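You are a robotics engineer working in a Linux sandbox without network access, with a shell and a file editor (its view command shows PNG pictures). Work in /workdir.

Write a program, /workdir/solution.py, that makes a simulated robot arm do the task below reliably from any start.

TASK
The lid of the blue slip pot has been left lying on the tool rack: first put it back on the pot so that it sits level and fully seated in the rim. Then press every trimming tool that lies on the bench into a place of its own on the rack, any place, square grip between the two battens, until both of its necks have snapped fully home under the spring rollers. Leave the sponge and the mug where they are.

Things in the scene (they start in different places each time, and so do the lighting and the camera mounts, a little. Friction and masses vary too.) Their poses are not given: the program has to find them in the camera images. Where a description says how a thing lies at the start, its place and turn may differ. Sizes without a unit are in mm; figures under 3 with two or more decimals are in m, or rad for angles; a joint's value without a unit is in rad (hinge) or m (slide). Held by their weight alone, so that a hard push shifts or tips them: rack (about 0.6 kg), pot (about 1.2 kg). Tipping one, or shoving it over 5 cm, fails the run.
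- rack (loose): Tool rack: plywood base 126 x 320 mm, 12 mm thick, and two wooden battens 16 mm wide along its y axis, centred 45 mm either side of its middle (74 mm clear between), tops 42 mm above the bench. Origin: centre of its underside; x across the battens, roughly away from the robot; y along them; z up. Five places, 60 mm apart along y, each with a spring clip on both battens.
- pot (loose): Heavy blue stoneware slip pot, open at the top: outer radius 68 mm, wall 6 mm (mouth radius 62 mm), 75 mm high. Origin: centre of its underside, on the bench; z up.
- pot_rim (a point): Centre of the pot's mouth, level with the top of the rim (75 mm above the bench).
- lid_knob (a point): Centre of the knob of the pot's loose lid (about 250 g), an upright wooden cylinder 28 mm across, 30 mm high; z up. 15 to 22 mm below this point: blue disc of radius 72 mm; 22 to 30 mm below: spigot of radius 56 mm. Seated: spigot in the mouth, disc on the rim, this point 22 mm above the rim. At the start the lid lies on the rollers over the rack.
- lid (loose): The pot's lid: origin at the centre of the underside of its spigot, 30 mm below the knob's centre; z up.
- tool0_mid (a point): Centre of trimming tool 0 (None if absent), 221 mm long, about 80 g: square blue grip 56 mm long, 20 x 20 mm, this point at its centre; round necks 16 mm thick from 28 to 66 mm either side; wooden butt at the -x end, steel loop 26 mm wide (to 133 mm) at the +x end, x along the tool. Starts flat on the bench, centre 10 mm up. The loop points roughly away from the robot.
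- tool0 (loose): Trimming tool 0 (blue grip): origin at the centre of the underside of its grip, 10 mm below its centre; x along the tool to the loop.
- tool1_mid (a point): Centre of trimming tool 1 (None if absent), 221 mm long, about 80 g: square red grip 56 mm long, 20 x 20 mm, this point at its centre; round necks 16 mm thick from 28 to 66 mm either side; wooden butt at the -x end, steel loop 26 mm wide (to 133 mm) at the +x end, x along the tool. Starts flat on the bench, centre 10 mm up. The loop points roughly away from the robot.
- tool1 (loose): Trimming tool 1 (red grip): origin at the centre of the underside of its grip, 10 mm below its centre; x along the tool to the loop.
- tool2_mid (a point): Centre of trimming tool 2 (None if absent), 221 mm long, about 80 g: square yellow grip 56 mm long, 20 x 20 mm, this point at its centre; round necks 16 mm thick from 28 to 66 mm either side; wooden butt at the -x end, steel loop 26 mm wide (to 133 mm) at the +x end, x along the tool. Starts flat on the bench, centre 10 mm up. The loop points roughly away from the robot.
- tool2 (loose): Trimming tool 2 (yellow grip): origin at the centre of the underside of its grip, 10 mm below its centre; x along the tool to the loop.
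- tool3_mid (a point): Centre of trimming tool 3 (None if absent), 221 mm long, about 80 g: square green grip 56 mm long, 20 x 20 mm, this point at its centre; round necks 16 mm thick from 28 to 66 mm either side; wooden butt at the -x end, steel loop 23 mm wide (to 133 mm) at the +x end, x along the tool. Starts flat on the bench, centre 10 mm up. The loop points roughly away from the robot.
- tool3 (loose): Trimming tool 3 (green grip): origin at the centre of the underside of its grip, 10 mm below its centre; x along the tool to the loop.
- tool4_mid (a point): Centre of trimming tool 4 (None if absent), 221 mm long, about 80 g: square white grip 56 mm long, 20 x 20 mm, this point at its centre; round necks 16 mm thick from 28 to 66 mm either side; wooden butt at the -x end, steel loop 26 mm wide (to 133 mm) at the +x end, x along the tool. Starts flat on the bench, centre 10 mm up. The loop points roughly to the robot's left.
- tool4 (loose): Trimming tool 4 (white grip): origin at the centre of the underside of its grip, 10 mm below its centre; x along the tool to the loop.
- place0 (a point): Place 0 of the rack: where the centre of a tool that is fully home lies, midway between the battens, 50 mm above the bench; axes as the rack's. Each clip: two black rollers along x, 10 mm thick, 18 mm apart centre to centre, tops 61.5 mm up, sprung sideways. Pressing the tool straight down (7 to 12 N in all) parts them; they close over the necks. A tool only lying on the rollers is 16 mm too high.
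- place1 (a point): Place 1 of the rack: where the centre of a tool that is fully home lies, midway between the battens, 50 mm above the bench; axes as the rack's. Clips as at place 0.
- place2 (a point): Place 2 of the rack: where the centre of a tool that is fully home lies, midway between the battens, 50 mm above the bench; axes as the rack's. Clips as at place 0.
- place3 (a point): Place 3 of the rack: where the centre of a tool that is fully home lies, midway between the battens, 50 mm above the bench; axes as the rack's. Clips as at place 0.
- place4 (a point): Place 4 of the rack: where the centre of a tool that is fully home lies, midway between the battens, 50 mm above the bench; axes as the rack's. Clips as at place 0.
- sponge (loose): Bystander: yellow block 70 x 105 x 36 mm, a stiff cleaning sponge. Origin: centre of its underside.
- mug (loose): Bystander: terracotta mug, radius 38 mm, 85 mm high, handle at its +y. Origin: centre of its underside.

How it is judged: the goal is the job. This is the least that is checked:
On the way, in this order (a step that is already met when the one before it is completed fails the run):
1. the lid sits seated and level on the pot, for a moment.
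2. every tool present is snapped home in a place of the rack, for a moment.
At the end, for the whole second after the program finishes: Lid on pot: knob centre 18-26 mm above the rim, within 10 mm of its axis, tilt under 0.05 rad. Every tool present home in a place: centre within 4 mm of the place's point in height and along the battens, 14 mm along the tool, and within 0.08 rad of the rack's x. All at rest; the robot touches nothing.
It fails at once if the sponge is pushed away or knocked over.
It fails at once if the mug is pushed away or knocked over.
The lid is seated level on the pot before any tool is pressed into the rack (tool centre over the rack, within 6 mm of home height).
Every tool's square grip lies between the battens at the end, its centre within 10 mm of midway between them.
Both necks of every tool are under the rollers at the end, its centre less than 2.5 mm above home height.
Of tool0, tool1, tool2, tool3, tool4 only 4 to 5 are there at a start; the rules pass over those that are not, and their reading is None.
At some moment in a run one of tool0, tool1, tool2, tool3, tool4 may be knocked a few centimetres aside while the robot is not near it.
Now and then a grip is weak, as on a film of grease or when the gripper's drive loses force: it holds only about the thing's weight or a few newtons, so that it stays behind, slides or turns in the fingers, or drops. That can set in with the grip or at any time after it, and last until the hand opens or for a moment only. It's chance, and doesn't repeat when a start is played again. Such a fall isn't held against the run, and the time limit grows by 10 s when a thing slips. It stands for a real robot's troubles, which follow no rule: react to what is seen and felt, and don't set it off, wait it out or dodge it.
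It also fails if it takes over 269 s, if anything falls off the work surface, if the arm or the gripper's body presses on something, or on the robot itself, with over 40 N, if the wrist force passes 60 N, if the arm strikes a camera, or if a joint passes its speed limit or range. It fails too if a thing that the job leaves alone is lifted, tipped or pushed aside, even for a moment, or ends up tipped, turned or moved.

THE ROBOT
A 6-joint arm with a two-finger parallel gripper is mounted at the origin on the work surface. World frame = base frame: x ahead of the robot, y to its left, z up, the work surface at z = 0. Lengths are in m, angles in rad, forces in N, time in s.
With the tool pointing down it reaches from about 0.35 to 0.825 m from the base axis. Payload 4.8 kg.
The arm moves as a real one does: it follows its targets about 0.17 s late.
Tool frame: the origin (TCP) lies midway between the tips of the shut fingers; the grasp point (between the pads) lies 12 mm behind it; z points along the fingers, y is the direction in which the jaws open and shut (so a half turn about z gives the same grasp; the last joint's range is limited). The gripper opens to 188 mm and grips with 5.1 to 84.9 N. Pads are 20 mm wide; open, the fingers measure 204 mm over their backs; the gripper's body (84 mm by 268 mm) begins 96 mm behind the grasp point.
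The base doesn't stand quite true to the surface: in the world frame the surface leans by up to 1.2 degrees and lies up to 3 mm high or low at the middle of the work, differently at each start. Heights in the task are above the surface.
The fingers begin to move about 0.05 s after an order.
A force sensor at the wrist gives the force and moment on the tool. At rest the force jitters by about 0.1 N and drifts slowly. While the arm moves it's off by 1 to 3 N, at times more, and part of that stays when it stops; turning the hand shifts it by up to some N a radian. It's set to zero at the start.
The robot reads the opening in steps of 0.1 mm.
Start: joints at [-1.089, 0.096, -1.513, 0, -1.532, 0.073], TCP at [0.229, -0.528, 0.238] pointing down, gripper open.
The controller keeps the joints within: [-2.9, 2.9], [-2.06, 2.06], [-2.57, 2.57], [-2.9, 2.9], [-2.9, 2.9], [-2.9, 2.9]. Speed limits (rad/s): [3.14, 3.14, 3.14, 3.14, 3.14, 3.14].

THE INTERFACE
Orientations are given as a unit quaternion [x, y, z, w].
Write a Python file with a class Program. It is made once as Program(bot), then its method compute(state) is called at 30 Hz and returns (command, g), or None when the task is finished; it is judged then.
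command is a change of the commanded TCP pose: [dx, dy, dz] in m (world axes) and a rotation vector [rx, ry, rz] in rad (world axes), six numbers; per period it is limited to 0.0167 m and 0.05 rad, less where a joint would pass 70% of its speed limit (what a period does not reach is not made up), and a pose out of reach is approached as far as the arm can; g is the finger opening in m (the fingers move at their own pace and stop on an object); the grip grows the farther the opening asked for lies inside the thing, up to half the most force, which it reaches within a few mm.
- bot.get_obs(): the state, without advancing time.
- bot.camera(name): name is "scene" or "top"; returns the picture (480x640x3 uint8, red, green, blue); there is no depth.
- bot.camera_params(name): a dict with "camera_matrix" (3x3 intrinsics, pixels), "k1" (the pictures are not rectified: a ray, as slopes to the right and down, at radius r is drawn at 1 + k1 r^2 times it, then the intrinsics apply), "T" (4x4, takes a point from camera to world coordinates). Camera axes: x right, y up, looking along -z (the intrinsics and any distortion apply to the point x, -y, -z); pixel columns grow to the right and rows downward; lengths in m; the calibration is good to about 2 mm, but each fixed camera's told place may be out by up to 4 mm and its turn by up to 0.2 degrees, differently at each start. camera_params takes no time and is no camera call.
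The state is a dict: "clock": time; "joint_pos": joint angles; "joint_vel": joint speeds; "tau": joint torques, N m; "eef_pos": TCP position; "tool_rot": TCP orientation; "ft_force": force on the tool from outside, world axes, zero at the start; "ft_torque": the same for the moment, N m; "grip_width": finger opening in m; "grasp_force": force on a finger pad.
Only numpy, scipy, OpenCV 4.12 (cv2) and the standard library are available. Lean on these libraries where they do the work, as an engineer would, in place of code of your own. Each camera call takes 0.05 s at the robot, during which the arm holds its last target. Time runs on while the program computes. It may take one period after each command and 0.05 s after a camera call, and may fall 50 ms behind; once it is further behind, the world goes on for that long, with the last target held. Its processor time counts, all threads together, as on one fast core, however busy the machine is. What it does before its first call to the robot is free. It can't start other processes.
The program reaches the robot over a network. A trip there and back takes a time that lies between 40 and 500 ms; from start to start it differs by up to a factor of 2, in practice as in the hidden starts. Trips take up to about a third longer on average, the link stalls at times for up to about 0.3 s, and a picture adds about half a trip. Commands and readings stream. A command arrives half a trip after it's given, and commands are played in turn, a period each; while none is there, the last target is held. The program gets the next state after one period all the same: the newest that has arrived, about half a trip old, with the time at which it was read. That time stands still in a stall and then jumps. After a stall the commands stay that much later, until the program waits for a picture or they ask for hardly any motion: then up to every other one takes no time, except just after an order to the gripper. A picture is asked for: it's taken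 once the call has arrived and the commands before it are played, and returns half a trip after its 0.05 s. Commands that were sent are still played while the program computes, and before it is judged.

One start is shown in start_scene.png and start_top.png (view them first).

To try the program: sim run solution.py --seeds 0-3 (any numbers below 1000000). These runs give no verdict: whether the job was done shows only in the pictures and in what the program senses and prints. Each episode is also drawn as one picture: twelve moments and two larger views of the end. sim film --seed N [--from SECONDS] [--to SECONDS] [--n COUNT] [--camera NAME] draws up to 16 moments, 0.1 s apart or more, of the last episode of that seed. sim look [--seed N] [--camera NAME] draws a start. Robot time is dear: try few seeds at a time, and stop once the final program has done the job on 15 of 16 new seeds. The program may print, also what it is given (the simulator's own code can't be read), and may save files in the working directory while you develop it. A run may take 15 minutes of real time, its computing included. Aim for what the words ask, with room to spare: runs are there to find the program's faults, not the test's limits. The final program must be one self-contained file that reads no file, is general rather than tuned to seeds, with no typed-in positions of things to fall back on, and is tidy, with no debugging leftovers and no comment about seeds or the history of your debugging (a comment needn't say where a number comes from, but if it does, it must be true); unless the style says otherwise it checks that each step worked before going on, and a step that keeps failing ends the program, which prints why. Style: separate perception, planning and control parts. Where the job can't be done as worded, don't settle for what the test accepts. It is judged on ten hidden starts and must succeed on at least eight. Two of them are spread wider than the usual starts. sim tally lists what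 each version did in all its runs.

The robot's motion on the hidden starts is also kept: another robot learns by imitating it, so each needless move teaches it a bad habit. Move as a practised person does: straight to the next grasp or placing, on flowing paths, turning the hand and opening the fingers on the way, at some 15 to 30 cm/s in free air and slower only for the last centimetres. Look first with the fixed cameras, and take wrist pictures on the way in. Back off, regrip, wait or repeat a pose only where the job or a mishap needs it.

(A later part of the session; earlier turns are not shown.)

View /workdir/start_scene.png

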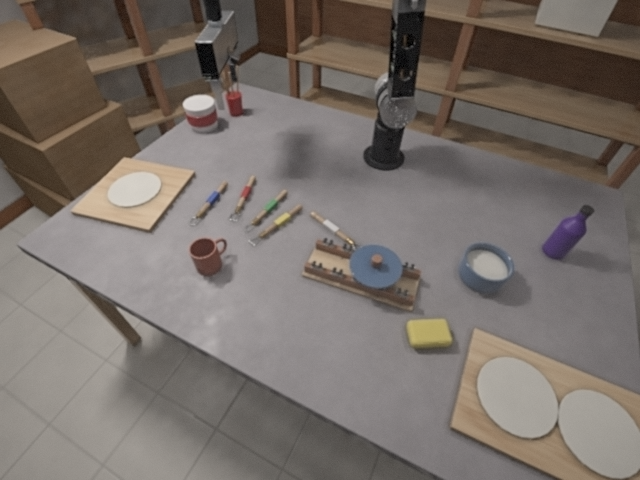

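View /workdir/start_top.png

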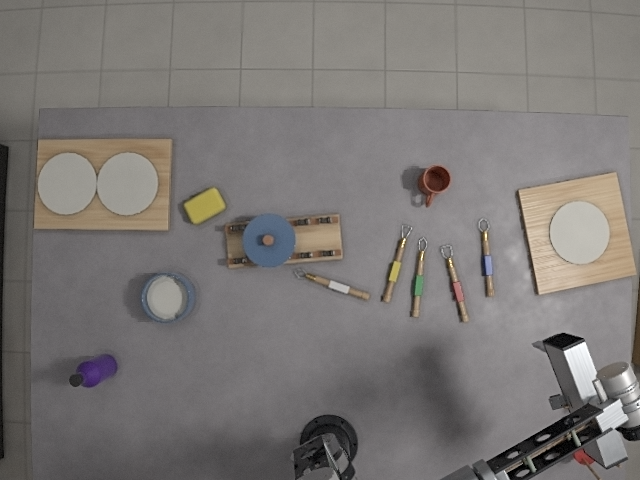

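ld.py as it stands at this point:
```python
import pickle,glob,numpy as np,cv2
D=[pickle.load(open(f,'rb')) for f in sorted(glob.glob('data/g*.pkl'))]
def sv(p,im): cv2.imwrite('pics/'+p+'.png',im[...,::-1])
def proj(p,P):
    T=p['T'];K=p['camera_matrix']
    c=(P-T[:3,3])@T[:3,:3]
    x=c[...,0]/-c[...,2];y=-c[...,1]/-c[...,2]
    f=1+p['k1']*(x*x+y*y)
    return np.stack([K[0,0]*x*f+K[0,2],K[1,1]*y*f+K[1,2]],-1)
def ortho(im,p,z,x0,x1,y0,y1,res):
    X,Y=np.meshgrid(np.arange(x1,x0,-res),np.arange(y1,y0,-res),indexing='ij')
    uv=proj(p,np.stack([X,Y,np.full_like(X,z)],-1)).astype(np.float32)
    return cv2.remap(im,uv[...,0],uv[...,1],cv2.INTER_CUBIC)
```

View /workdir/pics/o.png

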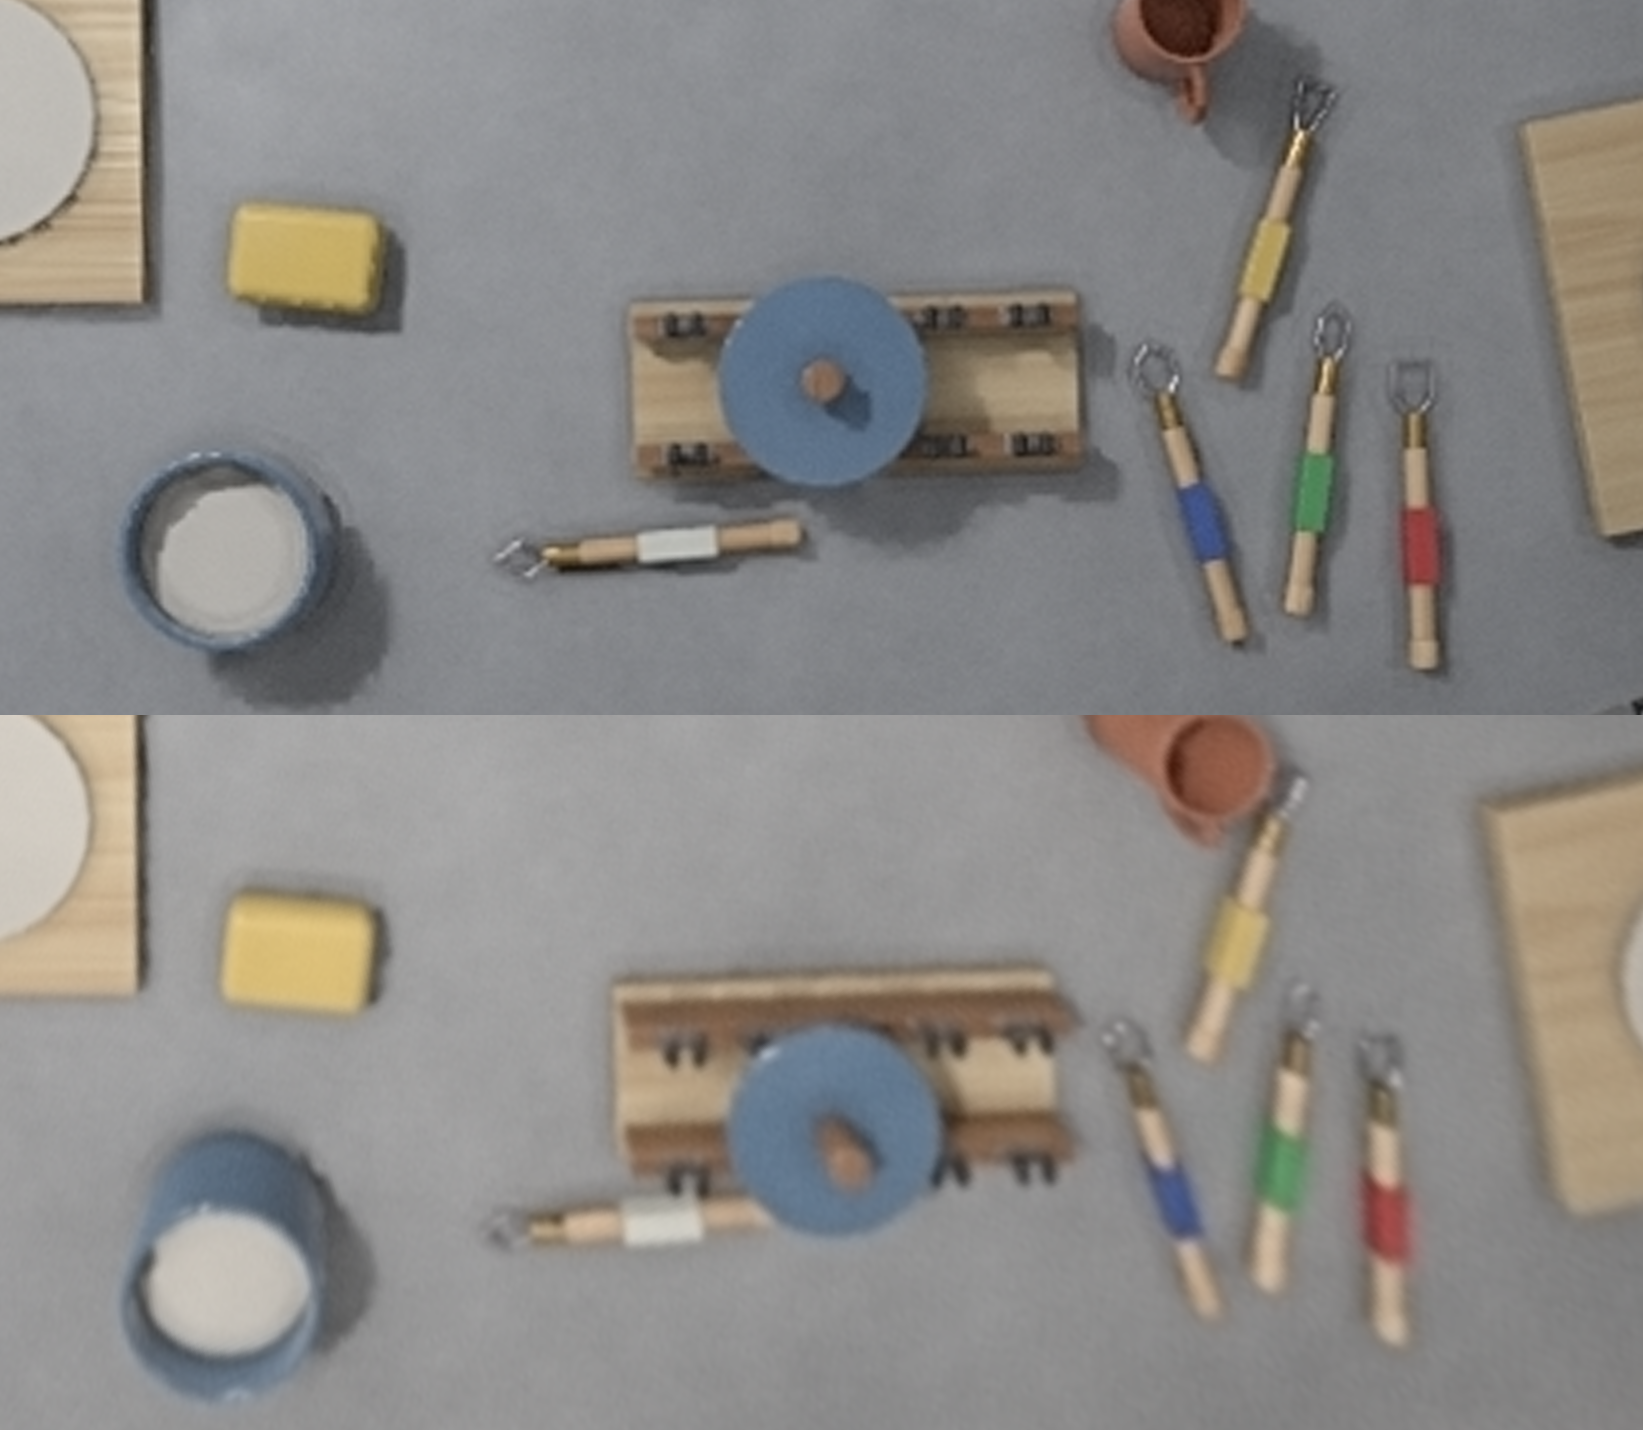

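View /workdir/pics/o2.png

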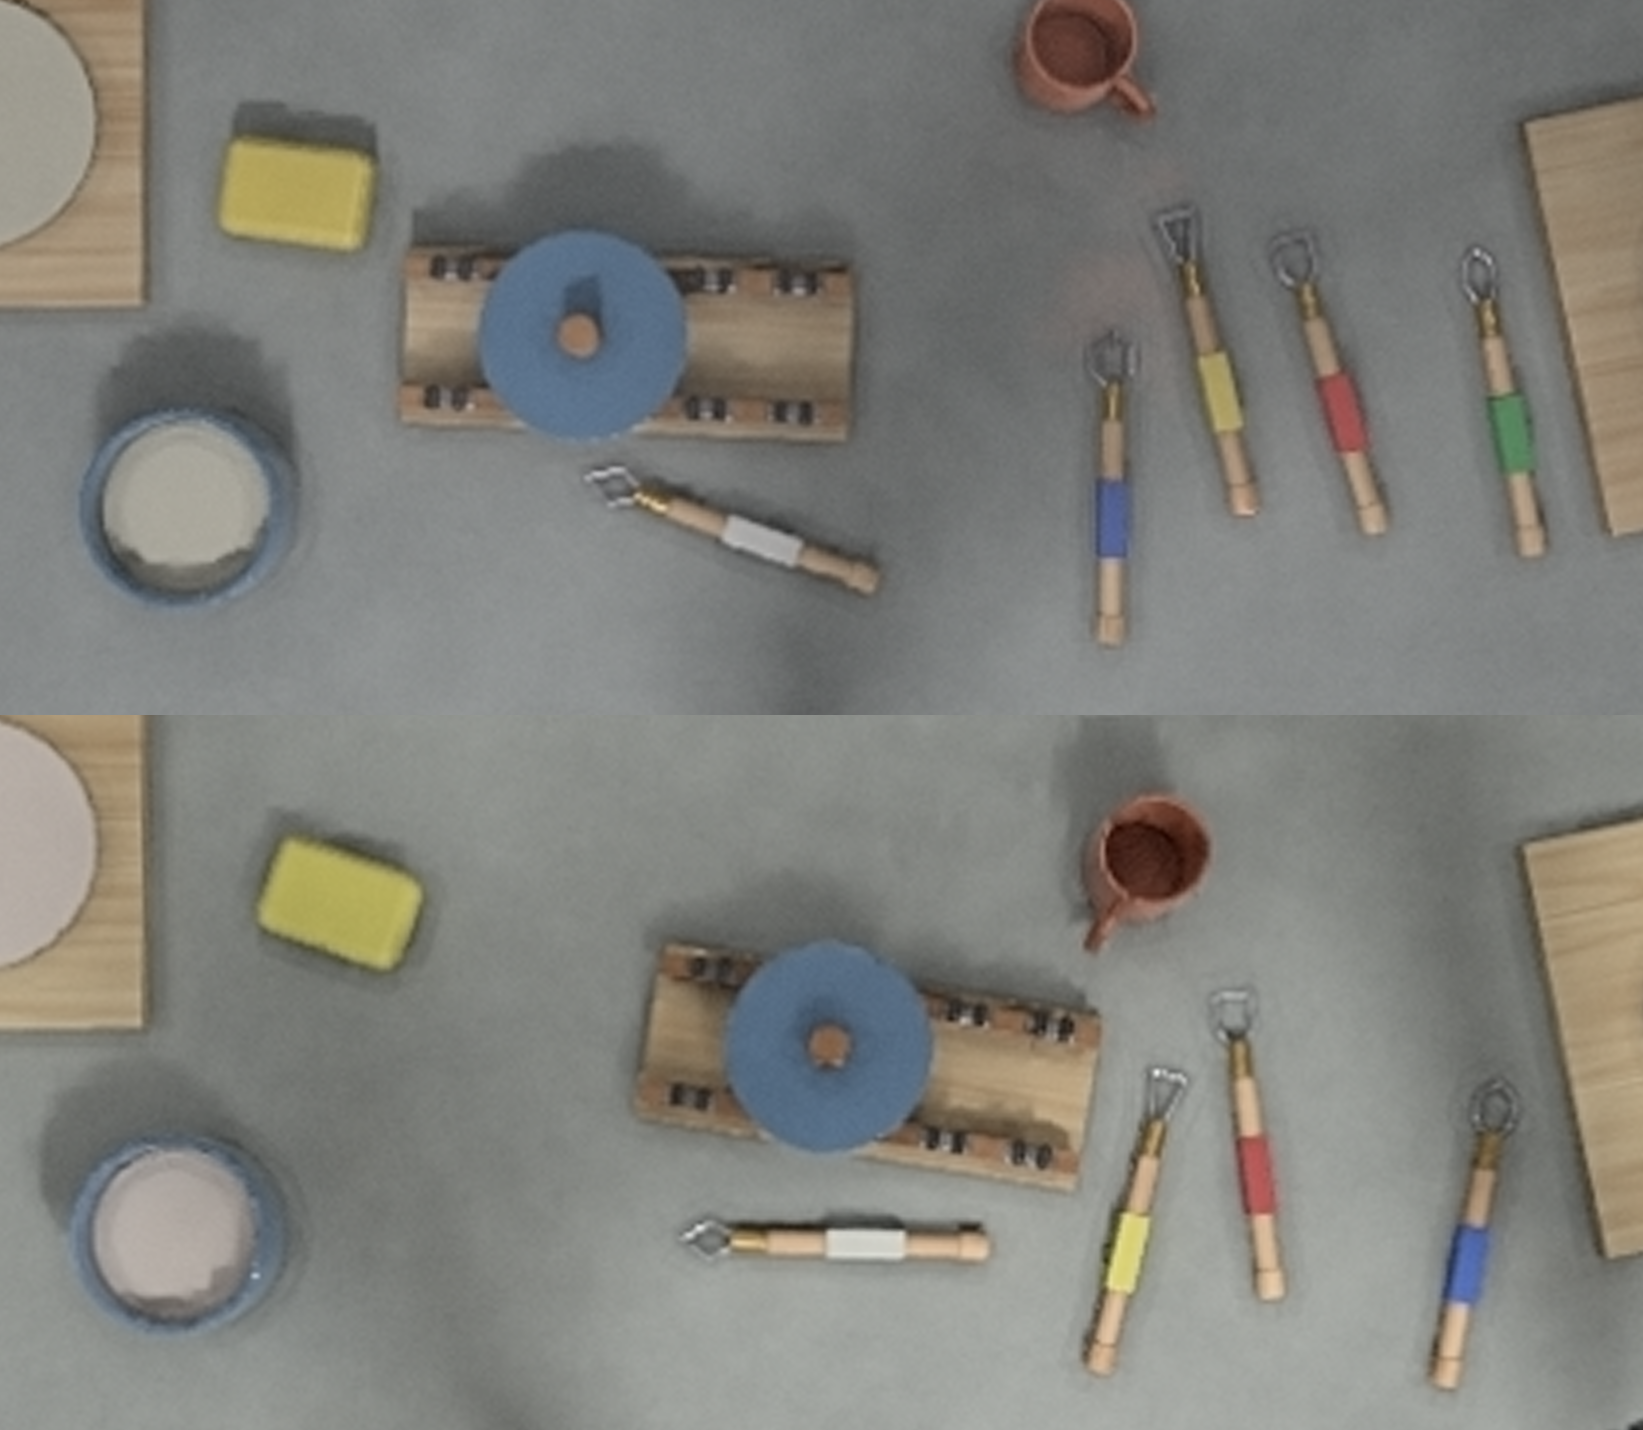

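```bash
cd /workdir; cat > c1.py <<'E'
from ld import *
def feat(im,p):
    f=np.log(im.astype(np.float32)+12)
    o=ortho(f,p,0,0.25,0.85,-0.5,0.5,0.02)
    f-=np.median(o.reshape(-1,3),0)
    return np.dstack([f[...,0]-f[...,2],f[...,1]-(f[...,0]+f[...,2])/2,f.mean(2)])
rows=[]
for i,c in((6,'top'),(6,'scene'),(9,'top'),(11,'scene')):
    F=feat(D[i][c][0],D[i][c+'_p']); o=ortho(F,D[i][c+'_p'],0.03,0.3,0.8,-0.55,0.55,0.0017)
    rows.append(np.hstack([np.clip(128+o[...,k]*s,0,255) for k,s in enumerate((170,300,150))]))
cv2.imwrite('pics/f.png',np.vstack(rows))
H=np.zeros((700,1000,3),np.uint8)
for d in D:
  for c in ('top','scene'):
    F=feat(d[c][0],d[c+'_p']); o=ortho(cv2.medianBlur(F,3),d[c+'_p'],0.03,0.3,0.75,-0.5,0.45,0.003).reshape(-1,3); col=ortho(d[c][0],d[c+'_p'],0.03,0.3,0.75,-0.5,0.45,0.003).reshape(-1,3)
    H[np.clip(350-o[:,1]*400,0,699).astype(int),np.clip(500+o[:,0]*400,0,999).astype(int)]=np.clip(col*1.3,0,255)
for k in range(-6,7):
    H[::6,500+k*80]=255
for k in range(-4,5): H[350+k*80,::6]=255
sv('h',H)
E
python3 c1.py
```

View /workdir/pics/f.png

View /workdir/pics/h.png

```text
[ WARN:0@0.596] global loadsave.cpp:1063 imwrite_ Unsupported depth image for selected encoder is fallbacked to CV_8U.
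```

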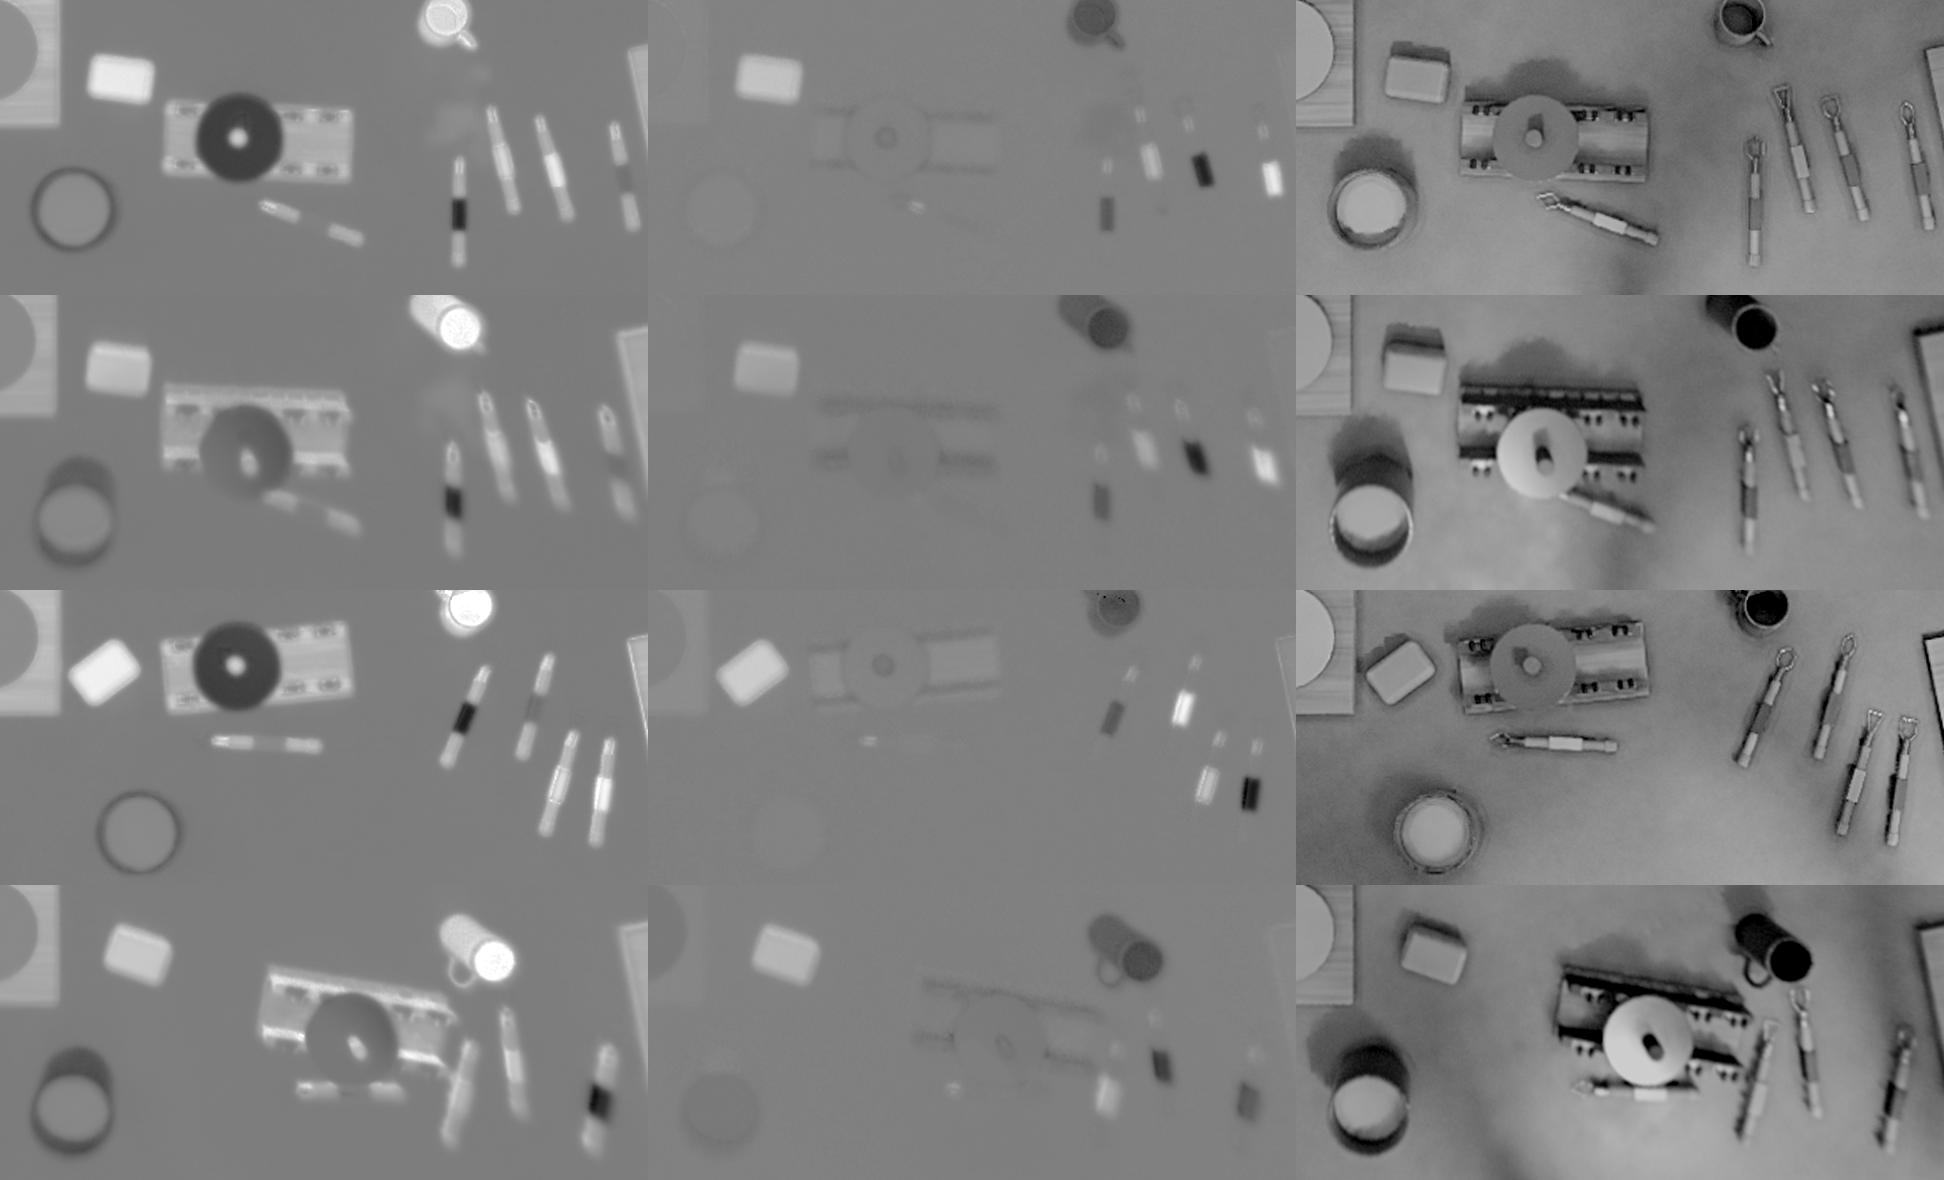

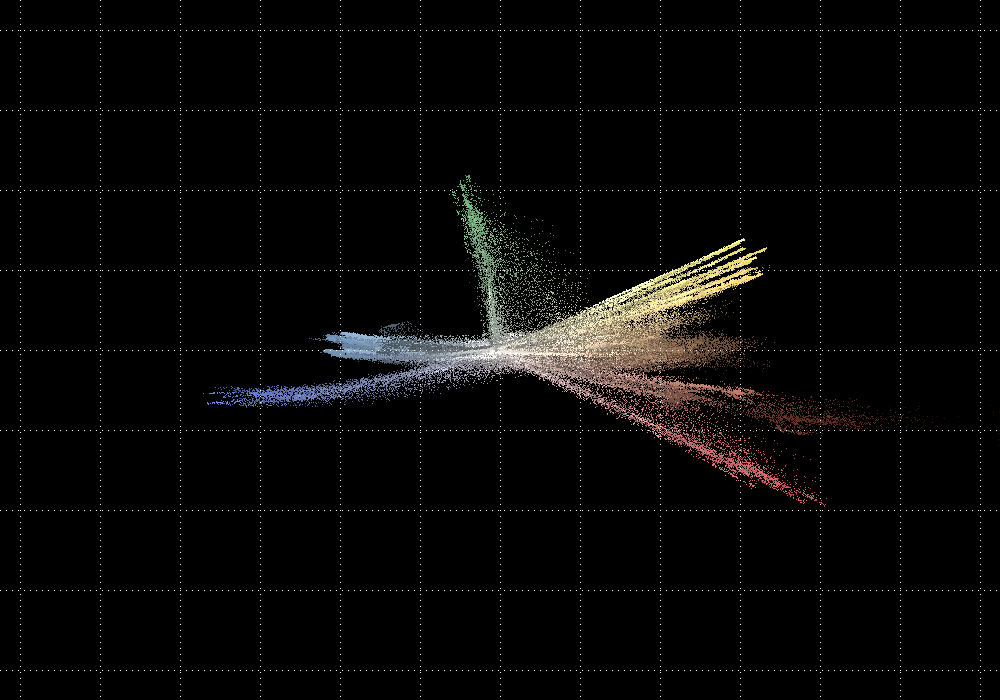

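```bash
cd /workdir; mkdir -p logs; cat > probe.py <<'E'
import numpy as np, pickle
from scipy.spatial.transform import Rotation as R
class Program:
    def __init__(s,bot):
        s.bot=bot; s.st=bot.get_obs(); s.p=s.st['eef_pos'].copy(); s.r=R.from_quat(s.st['tool_rot']); s.g=0.188
        s.log=[]; s.pics=[]; s.gen=s.run()
    def go(s,p,yaw,T):
        p0=s.p.copy(); r1=R.from_euler('xyz',[np.pi,0,yaw]); w=(r1*s.r.inv()).as_rotvec(); n=int(T*30); a0=0
        for i in range(1,n+1):
            t=i/n; a=t**3*(10-15*t+6*t*t)
            yield np.r_[(np.array(p)-p0)*(a-a0),w*(a-a0)]; a0=a
    def wait(s,T):
        for i in range(int(T*30)): yield np.zeros(6)
    def pic(s):
        s.pics.append((s.st,{c:(s.bot.camera(c),s.bot.camera_params(c)) for c in('top','scene')}))
    def run(s):
        yield from s.wait(.3)
        s.g=0.044
        yield from s.go([.55,-.3,.12],0,2); yield from s.wait(1); s.pic()
        yield from s.go([.6,.03,.14],0,2); yield from s.wait(1); s.pic()
        yield from s.go([.45,.35,.14],0.6,2); yield from s.wait(1); s.pic()
        s.g=0.02
        yield from s.go([.38,-.12,.12],-.3,2.5); yield from s.wait(.5)
        yield from s.go([.38,-.12,.02],-.3,1); yield from s.wait(1); s.pic()
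        f0=s.st['ft_force'][2]
        while s.st['ft_force'][2]-f0<15: yield np.array([0,0,-.008/30,0,0,0])
        yield from s.wait(1.5)
        for i in range(15): yield np.array([0,.002/15,0,0,0,0])
        yield from s.wait(.7)
        yield from s.go(s.p+[0,0,.03],-.3,1); s.g=0.0; yield from s.wait(1)
        pickle.dump((s.log,s.pics),open('logs/probe.pkl','wb'))
    def compute(s,st):
        s.st=st
        c=next(s.gen,None)
        if c is None: return None
        s.p=s.p+c[:3]; s.r=R.from_rotvec(c[3:])*s.r
        s.log.append((st,s.p.copy(),s.r.as_quat(),s.g))
        return c,s.g
E
sim run probe.py --seeds 7; python3 -c "import matplotlib; print(matplotlib.__version__)"
cat > pl.py <<'E'
from ld import *
from scipy.spatial.transform import Rotation as R
log,pics=pickle.load(open('logs/probe.pkl','rb'))
np.set_printoptions(precision=1,suppress=True,linewidth=200)
for i,(st,p,q,g) in enumerate(log):
    if i%6==0 or i<4: print(i,'%.2f'%st['clock'],p*1e3,(st['eef_pos']-p)*1e3,(R.from_quat(st['tool_rot'])*R.from_quat(q).inv()).as_rotvec()*1e3,st['ft_force'],'%.1f %.1f'%(st['grip_width']*1e3,st['grasp_force']))
sv('p',np.vstack([np.hstack([p[c][0] for c in p]) for _,p in pics]))
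E
python3 pl.py
```

View /workdir/pics/p.png

```text
seed 7: ran (25.08 s)
  peaks (forces smoothed over 0.04 s; joint_speed as a share of its limit): {'wrist_N': 30.04, 'joint_speed': 0.25}
seed 7 drawn, picture: /workdir/pics/film_13_7.png
1 run
0 0.00 [ 232.3 -526.9  238.1] [0. 0. 0.] [0. 0. 0.] [0. 0. 0.] 188.1 0.0
1 0.00 [ 232.3 -526.9  238.1] [0. 0. 0.] [0. 0. 0.] [0. 0. 0.] 188.1 0.0
2 0.02 [ 232.3 -526.9  238.1] [0.1 0.  0. ] [ 0.  -0.1  0.1] [0.  0.2 0. ] 188.1 0.0
3 0.07 [ 232.3 -526.9  238.1] [0. 0. 0.] [-0. -0. -0.] [0.1 0.1 0.1] 188.1 0.0
6 0.17 [ 232.3 -526.9  238.1] [ 0.  -0.   0.1] [-0.1 -0.1 -0. ] [ 0.1  0.1 -0.1] 188.0 0.0
12 0.36 [ 233.2 -526.2  237.8] [-0.8 -0.6  0.4] [-0.2 -0.2 -3.1] [ 0.1  0.3 -0.1] 188.0 0.0
18 0.56 [ 243.6 -518.8  233.9] [-11.2  -8.1   4.3] [ -0.   -0.3 -41.2] [0.1 0.2 0. ] 159.8 0.0
24 0.76 [ 271.1 -499.2  223.7] [-36.  -25.8  15.3] [  -3.     0.  -124.4] [-0.4  0.1  1. ] 111.8 0.0
30 0.97 [ 315.4 -467.5  207.2] [-61.4 -42.4  22.2] [  -1.7    2.9 -211. ] [-0.7 -1.2  0.3] 61.4 0.0
36 1.17 [ 371.4 -427.6  186.4] [-78.2 -55.   28.7] [  -1.4    2.1 -275.8] [ 0.1 -0.1 -0.6] 44.3 0.0
42 1.27 [ 430.4 -385.4  164.5] [-110.3  -78.2   40.8] [  -1.4    0.8 -394.2] [ 1.   0.3 -0. ] 44.0 0.0
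48 1.57 [ 483.3 -347.6  144.8] [-98.1 -69.   40.6] [  -5.3   -4.1 -347.6] [-0.2 -1.8  1.3] 44.0 0.0
54 1.77 [ 522.5 -319.7  130.2] [-95.5 -64.6  36.6] [  -3.7    2.7 -332.3] [ 1.4 -2.4  1.5] 44.0 0.0
60 1.96 [ 543.9 -304.4  122.3] [-67.6 -42.7  24.6] [  -2.7    3.8 -228.6] [ 2.   1.8 -1.8] 44.0 0.0
66 2.17 [ 549.9 -300.1  120. ] [-32.5 -18.1  11.7] [  -3.9    1.  -103.1] [ 0.4  0.6 -2. ] 44.0 0.0
72 2.37 [ 550. -300.  120.] [-11.2  -4.3   3.5] [ -3.8   1.3 -28.5] [ 0.4  1.3 -0.6] 44.0 0.0
78 2.57 [ 550. -300.  120.] [-4.8 -1.   0.8] [-4.2  2.  -6. ] [-0.4  0.4  0.2] 44.0 0.0
84 2.76 [ 550. -300.  120.] [-4.1 -1.   0.5] [-4.7  2.1 -3.6] [-0.2  0.4  0.1] 44.0 0.0
90 2.97 [ 550. -300.  120.] [-3.9 -0.9  0.4] [-4.6  2.2 -3.3] [-0.2  0.4  0.1] 44.0 0.0
96 3.17 [ 550. -300.  120.] [-3.8 -0.8  0.4] [-4.6  2.2 -3. ] [-0.1  0.4  0. ] 44.0 0.0
102 3.69 [ 550.1 -299.1  120.1] [-3.9 -1.6  0.3] [-4.6  2.2 -2.9] [-0.2  0.5  0. ] 44.0 0.0
108 3.89 [ 551.8 -288.3  120.7] [ -5.4 -12.2  -0.4] [-4.6  2.2 -2.3] [-0.4  0.3  0.4] 44.0 0.0
114 4.09 [ 556.1 -259.8  122.4] [ -7.2 -35.   -2.3] [-4.7  2.1 -3. ] [-0.4 -0.4 -0.7] 44.0 0.0
120 4.29 [ 563.1 -213.7  125.2] [-13.2 -61.6  -3.7] [-4.4  3.  -8.1] [-0.5 -0.3 -0. ] 44.0 0.0
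126 4.49 [ 571.9 -155.6  128.8] [-15.6 -79.9  -4.2] [-5.6  2.3 -6.6] [-0.1 -0.3 -0.3] 44.0 0.0
132 4.69 [581.2 -94.2 132.5] [-15.3 -87.6  -4.5] [-6.3 -0.5 -6.3] [-0.3 -1.1  0.2] 44.0 0.0
138 4.89 [589.5 -39.3 135.8] [-13.4 -81.6  -4.1] [-6.4 -2.2 -5.8] [-1.8 -0.7 -0.3] 44.0 0.0
144 5.09 [595.7   1.4 138.3] [-12.5 -61.4  -4.9] [-6.1  1.1 -1.1] [-0.5  0.2 -0.3] 44.0 0.0
150 5.29 [599.   23.7 139.6] [ -9.6 -36.8  -1.1] [-5.8 -2.7 -0.9] [-0.9  0.  -0.6] 44.0 0.0
156 5.49 [600.   29.9 140. ] [ -6.3 -14.3   0.2] [-5.8 -1.  -0.7] [-0.2  1.3 -0.3] 44.0 0.0
162 5.69 [600.  30. 140.] [-4.2 -3.4  0.4] [-6.1  1.  -2.3] [ 0.3  0.2 -0.3] 44.0 0.0
168 5.89 [600.  30. 140.] [-3.8 -1.5  0.3] [-5.3  2.  -3.4] [-0.1  0.3  0.1] 44.0 0.0
174 6.09 [600.  30. 140.] [-3.8 -1.1  0.3] [-4.9  2.1 -3.4] [-0.1  0.2  0. ] 44.0 0.0
180 6.29 [600.  30. 140.] [-3.8 -0.9  0.3] [-4.7  2.2 -3.2] [-0.3  0.3  0.2] 44.0 0.0
186 6.48 [600.  30. 140.] [-3.8 -0.8  0.3] [-4.6  2.2 -3.1] [-0.2  0.3  0.3] 44.0 0.0
192 7.05 [599.6  30.9 140. ] [-3.4 -1.6  0.3] [-4.6  2.2 -4.7] [-0.1  0.2  0.2] 44.0 0.0
198 7.25 [594.7  41.4 140. ] [  1.5 -11.8   0.3] [ -4.6   2.1 -23.8] [-0.1 -0.1  0.3] 44.0 0.0
204 7.45 [581.7  69.  140. ] [ 12.8 -33.4  -0.1] [ -4.9   3.1 -64.8] [ 0.1 -0.3 -0.5] 44.0 0.0
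210 7.65 [560.8 113.7 140. ] [ 22.9 -60.5  -0.1] [  -5.6    4.4 -114.7] [ 1.   0.2 -1. ] 44.0 0.0
216 7.85 [534.3 170.1 140. ] [ 31.6 -76.7   0.4] [  -5.5    2.7 -145.6] [ 1.   0.2 -0.5] 44.0 0.0
222 8.05 [506.5 229.5 140. ] [ 35.5 -83.8   0.6] [  -5.6    1.8 -158.1] [-1.1  0.4  0.7] 44.0 0.0
228 8.25 [481.5 282.8 140. ] [ 33.3 -78.4   0.7] [  -5.6    1.1 -148.2] [-0.3 -1.1  0.1] 44.0 0.0
234 8.45 [463.  322.2 140. ] [ 23.4 -59.1   0.7] [  -5.5    0.3 -110.6] [ 0.2  1.5 -0.6] 44.0 0.0
240 8.64 [452.9 343.9 140. ] [ 11.  -37.9   0.8] [ -4.2   0.3 -68.9] [-0.   0.9  0.3] 44.0 0.0
246 8.85 [450.1 349.9 140. ] [  0.2 -13.7   0.9] [ -3.4  -0.6 -25. ] [-0.   1.  -0.3] 44.0 0.0
252 9.05 [450. 350. 140.] [-3.7 -2.4  0.4] [-3.5 -0.6 -6. ] [-0.3  0.8 -0.2] 44.0 0.0
258 9.25 [450. 350. 140.] [-3.8 -0.7  0.3] [-3.7 -0.6 -3.6] [-0.4  0.3 -0.3] 44.0 0.0
264 9.45 [450. 350. 140.] [-3.8 -0.5  0.2] [-3.7 -0.6 -3.5] [-0.6  0.2 -0.2] 44.0 0.0
270 9.65 [450. 350. 140.] [-3.9 -0.7  0.3] [-4.5 -0.4 -3.3] [-0.6  0.3 -0. ] 44.0 0.0
276 9.85 [450. 350. 140.] [-3.8 -0.7  0.3] [-4.9 -0.7 -3. ] [-0.5  0.1 -0. ] 44.0 0.0
282 10.39 [449.9 349.3 140. ] [-3.7 -0.1  0.4] [-5.  -0.8 -1.6] [-0.6  0.1  0.1] 44.0 0.0
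288 10.59 [448.7 341.  139.6] [-2.4  8.3  0.7] [-5.  -0.7 14. ] [-0.5  0.2  0.1] 21.8 0.0
294 10.79 [445.2 317.7 138.6] [-0.1 28.2  1.1] [-6.   0.6 51.1] [-0.5  0.9  0.1] 20.1 0.0
300 10.98 [439.2 277.4 136.9] [ 3.  50.   2.3] [-6.4  1.4 94.6] [ 0.8  1.4 -0.5] 20.0 0.0
306 11.19 [430.9 221.9 134.6] [ 6.6 69.4  3.7] [ -5.7   0.8 131.9] [-1.3  1.4  0.2] 20.0 0.0
312 11.37 [421.1 155.9 131.7] [10.7 94.1  5.1] [ -5.3   0.9 179.4] [-0.8  2.1 -1.2] 20.0 0.0
318 11.37 [410.6  85.7 128.8] [ 21.1 164.3   8.1] [ -5.2   1.3 313.8] [-0.8  2.1 -1.2] 20.0 0.0
324 11.79 [400.6  18.5 125.9] [ 20.8 158.9   7.3] [ -1.3  -4.2 303.7] [ 2.8 10.8 -3. ] 20.0 0.0
330 11.93 [392.  -39.2 123.4] [ 26.  183.4   8.5] [ -2.4  -5.8 352. ] [1.1 0.2 0.5] 20.0 0.0
336 12.19 [385.6 -82.2 121.6] [ 20.2 136.9   6.8] [ -3.2  -5.8 263.5] [0.4 1.  0.6] 20.0 0.0
342 12.39 [ 381.8 -108.2  120.5] [14.9 99.9  5.2] [ -3.9  -5.6 193.1] [-0.7  0.6 -0.1] 20.0 0.0
348 12.59 [ 380.2 -118.7  120.1] [ 7.8 58.5  3.4] [ -4.2  -3.3 113.1] [ 0.1 -0.7 -1.8] 20.0 0.0
354 12.79 [ 380. -120.  120.] [ 1.3 23.   3.1] [-4.9 -4.7 43.4] [-0.4 -0.3  0.7] 20.0 0.0
360 12.99 [ 380. -120.  120.] [-4.1  5.2 -0.1] [-3.8  2.   8.1] [-0.6  0.1 -0.4] 20.0 0.0
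366 13.19 [ 380. -120.  120.] [-4.3  0.  -0.1] [-3.5  3.3 -1.7] [ 0.  -0.  -0.1] 20.0 0.0
372 13.38 [ 380.  -120.   118.1] [-3.9 -0.5  2.1] [-3.5  3.2 -2.5] [-0.1 -0.  -0. ] 20.0 0.0
378 13.59 [ 380. -120.   99.] [-3.2 -0.6 20.9] [-3.7  2.1 -2.6] [-0.1 -0.  -0.3] 20.0 0.0
384 13.78 [ 380.  -120.    63.8] [-1.2 -1.1 46.7] [-4.5 -1.9 -2.6] [-0.1 -0.   0.9] 20.0 0.0
390 13.98 [ 380.  -120.    32.2] [-2.4 -0.9 48.1] [-3.8  1.2 -2.5] [-0.2  0.5 -0.5] 20.0 0.0
396 14.19 [ 380.  -120.    20.3] [-2.8 -0.8 24.8] [-3.4  2.4 -2.3] [-0.3 -0.3  0.6] 20.0 0.0
402 14.39 [ 380. -120.   20.] [-3.4 -0.6  5.2] [-3.2  3.3 -2.6] [-0.1  0.5 -0.9] 20.0 0.0
408 14.57 [ 380. -120.   20.] [-3.4 -0.6  1.2] [-3.3  2.7 -3. ] [-0.2  0.2 -0.3] 20.0 0.0
414 14.78 [ 380. -120.   20.] [-3.6 -0.8  0.6] [-3.9  3.  -2.8] [-0.3 -0.1 -0.2] 20.0 0.0
420 14.99 [ 380. -120.   20.] [-3.7 -0.8  0.4] [-3.8  3.2 -2.8] [-0.3 -0.1 -0.2] 20.0 0.0
426 15.19 [ 380. -120.   20.] [-3.8 -0.8  0.4] [-3.8  3.4 -3. ] [-0.1  0.  -0.2] 20.0 0.0
432 15.73 [ 380.  -120.    18.9] [-3.8 -0.8  1.4] [-3.8  3.4 -2.9] [-0.2 -0.2 -0.3] 20.0 0.0
438 15.93 [ 380.  -120.    17.3] [-3.7 -0.8  2.4] [-3.8  3.3 -3. ] [-0.5  0.1 -0.1] 20.0 0.0
444 16.12 [ 380.  -120.    15.7] [-3.8 -0.8  2.6] [-3.8  3.5 -3. ] [-0.2  0.2  0. ] 20.0 0.0
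450 16.33 [ 380.  -120.    14.1] [-3.8 -0.8  2.5] [-3.7  3.5 -2.9] [-0.3  0.1 -0.3] 20.0 0.0
456 16.52 [ 380.  -120.    12.5] [-3.8 -0.8  2.7] [-3.8  3.4 -2.9] [-0.   0.1  0.1] 20.0 0.0
462 16.73 [ 380.  -120.    10.9] [-3.8 -0.8  2.6] [-3.8  3.5 -2.9] [ 0.   0.2 -0.2] 20.0 0.0
468 16.93 [ 380.  -120.     9.3] [-3.8 -0.8  2.6] [-3.7  3.4 -2.9] [-0.1  0.2 -0.2] 20.0 0.0
474 17.12 [ 380.  -120.     7.7] [-3.8 -0.8  2.6] [-3.7  3.4 -2.9] [-0.   0.2 -0.2] 20.0 0.0
480 17.33 [ 380.  -120.     6.1] [-3.8 -0.8  2.6] [-3.7  3.4 -3. ] [-0.2  0.  -0. ] 20.0 0.0
486 17.52 [ 380.  -120.     4.5] [-3.8 -0.7  2.6] [-3.7  3.4 -3. ] [-0.1 -0.  -0.4] 20.0 0.0
492 17.73 [ 380.  -120.     2.9] [-3.8 -0.7  2.6] [-3.7  3.4 -3. ] [ 0.   0.1 -0.1] 20.0 0.0
498 17.93 [ 380.  -120.     1.3] [-3.8 -0.7  2.6] [-3.7  3.5 -3. ] [0.  0.4 0. ] 20.0 0.0
504 18.13 [ 380.  -120.    -0.3] [-3.8 -0.7  2.6] [-3.7  3.5 -3. ] [-0.5  0.2 -0.2] 20.0 0.0
510 18.32 [ 380.  -120.    -1.9] [-3.8 -0.7  2.6] [-3.7  3.4 -3. ] [-0.4  0.2  0.2] 20.0 0.0
516 18.52 [ 380.  -120.    -3.5] [-3.8 -0.7  2.6] [-3.7  3.5 -3. ] [-0.2  0.3  0.1] 20.0 0.0
522 18.73 [ 380.  -120.    -5.1] [-3.8 -0.7  3. ] [-3.6  3.9 -2.7] [-0.7  0.4  4. ] 20.0 1.8
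528 18.93 [ 380.  -120.    -6.7] [-3.8 -0.7  4.6] [-4.5  5.3 -0.9] [-0.6  0.4 13.2] 20.0 6.4
534 19.13 [ 380.  -120.    -6.9] [-3.7 -0.7  4.7] [-5.1  6.5  1.5] [-2.5  0.8 23.8] 20.0 12.0
540 19.33 [ 380.  -120.    -6.9] [-3.7 -0.7  4.7] [-5.4  7.   2.2] [-3.9  1.2 28.5] 20.0 14.4
546 19.53 [ 380.  -120.    -6.9] [-3.7 -0.7  4.7] [-5.4  6.9  2.2] [-4.1  1.4 29. ] 20.0 14.5
552 19.73 [ 380.  -120.    -6.9] [-3.7 -0.8  4.7] [-5.4  6.9  2.3] [-4.1  1.4 28.9] 20.0 14.6
558 19.93 [ 380.  -120.    -6.9] [-3.7 -0.7  4.7] [-5.4  6.9  2.2] [-4.1  1.3 28.9] 20.0 14.6
564 20.13 [ 380.  -120.    -6.9] [-3.7 -0.7  4.7] [-5.4  6.9  2.3] [-4.1  1.4 29. ] 20.0 14.6
570 20.33 [ 380.  -120.    -6.9] [-3.7 -0.7  4.7] [-5.4  6.9  2.3] [-4.1  1.4 29. ] 20.0 14.5
576 20.53 [ 380.  -119.7   -6.9] [-3.7 -1.   4.7] [-5.4  6.9  2.3] [-4.   1.4 29. ] 20.0 14.6
582 20.73 [ 380.  -118.9   -6.9] [-3.7 -1.8  4.7] [-5.4  6.9  2.1] [-4.1  1.3 28.9] 20.0 14.6
588 20.93 [ 380.  -118.1   -6.9] [-3.7 -2.6  4.7] [-5.4  7.   0.6] [-4.3  1.4 29.2] 20.0 14.7
594 21.13 [ 380.  -118.    -6.9] [-3.8 -2.7  4.7] [-5.4  7.1 -1.1] [-4.6  1.5 29.4] 20.0 14.8
600 21.32 [ 380.  -118.    -6.9] [-3.8 -2.7  4.7] [-5.4  7.1 -2.1] [-4.7  1.4 29.6] 20.0 14.8
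606 21.53 [ 380.  -118.    -6.9] [-3.8 -2.7  4.7] [-5.4  7.1 -2.2] [-4.8  1.4 29.7] 20.0 14.8
612 21.73 [ 380.  -118.    -6.9] [-3.8 -2.7  4.6] [-5.4  7.1 -2.2] [-4.7  1.4 29.6] 20.0 14.8
618 21.93 [ 380.  -118.    -3.3] [-3.8 -2.7  1. ] [-5.4  7.1 -2.2] [-4.7  1.4 29.6] 20.0 14.8
624 22.13 [ 380.  -118.     6.2] [-3.8 -2.7 -8.4] [-5.5  6.9 -2.4] [-2.6  0.5 24.4] 20.0 12.3
630 22.33 [ 380.  -118.    16.8] [ -5.6  -2.2 -17.2] [-4.7  7.7 -3.6] [-0.3 -0.2  0.1] 20.0 0.0
636 22.52 [ 380.  -118.    22.5] [ -7.1  -1.3 -13.4] [-4.2 10.5 -2.8] [-0.1 -0.1  0.6] 20.0 0.0
642 22.73 [ 380.  -118.    23.1] [-4.3 -1.1 -3.1] [-4.6  4.3 -2.3] [ 0.3  0.1 -0. ] 20.0 0.0
648 22.93 [ 380.  -118.    23.1] [-4.  -0.8 -0.3] [-4.1  3.7 -2.7] [-0.1  0.2  0.1] 7.2 0.0
654 23.12 [ 380.  -118.    23.1] [-3.9 -0.8  0.2] [-3.8  3.6 -2.8] [-0.2  0.   0.1] 0.4 0.0
660 23.33 [ 380.  -118.    23.1] [-3.8 -0.7  0.3] [-3.8  3.5 -2.8] [-0.1 -0.1 -0.2] 0.4 0.0
666 23.52 [ 380.  -118.    23.1] [-3.8 -0.7  0.3] [-3.8  3.5 -2.9] [-0.1  0.  -0.1] 0.4 0.0
Traceback (most recent call last):
  File "<string>", line 1, in <module>
    import matplotlib; print(matplotlib.__version__)
    ^^^^^^^^^^^^^^^^^
ModuleNotFoundError: No module named 'matplotlib'
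```

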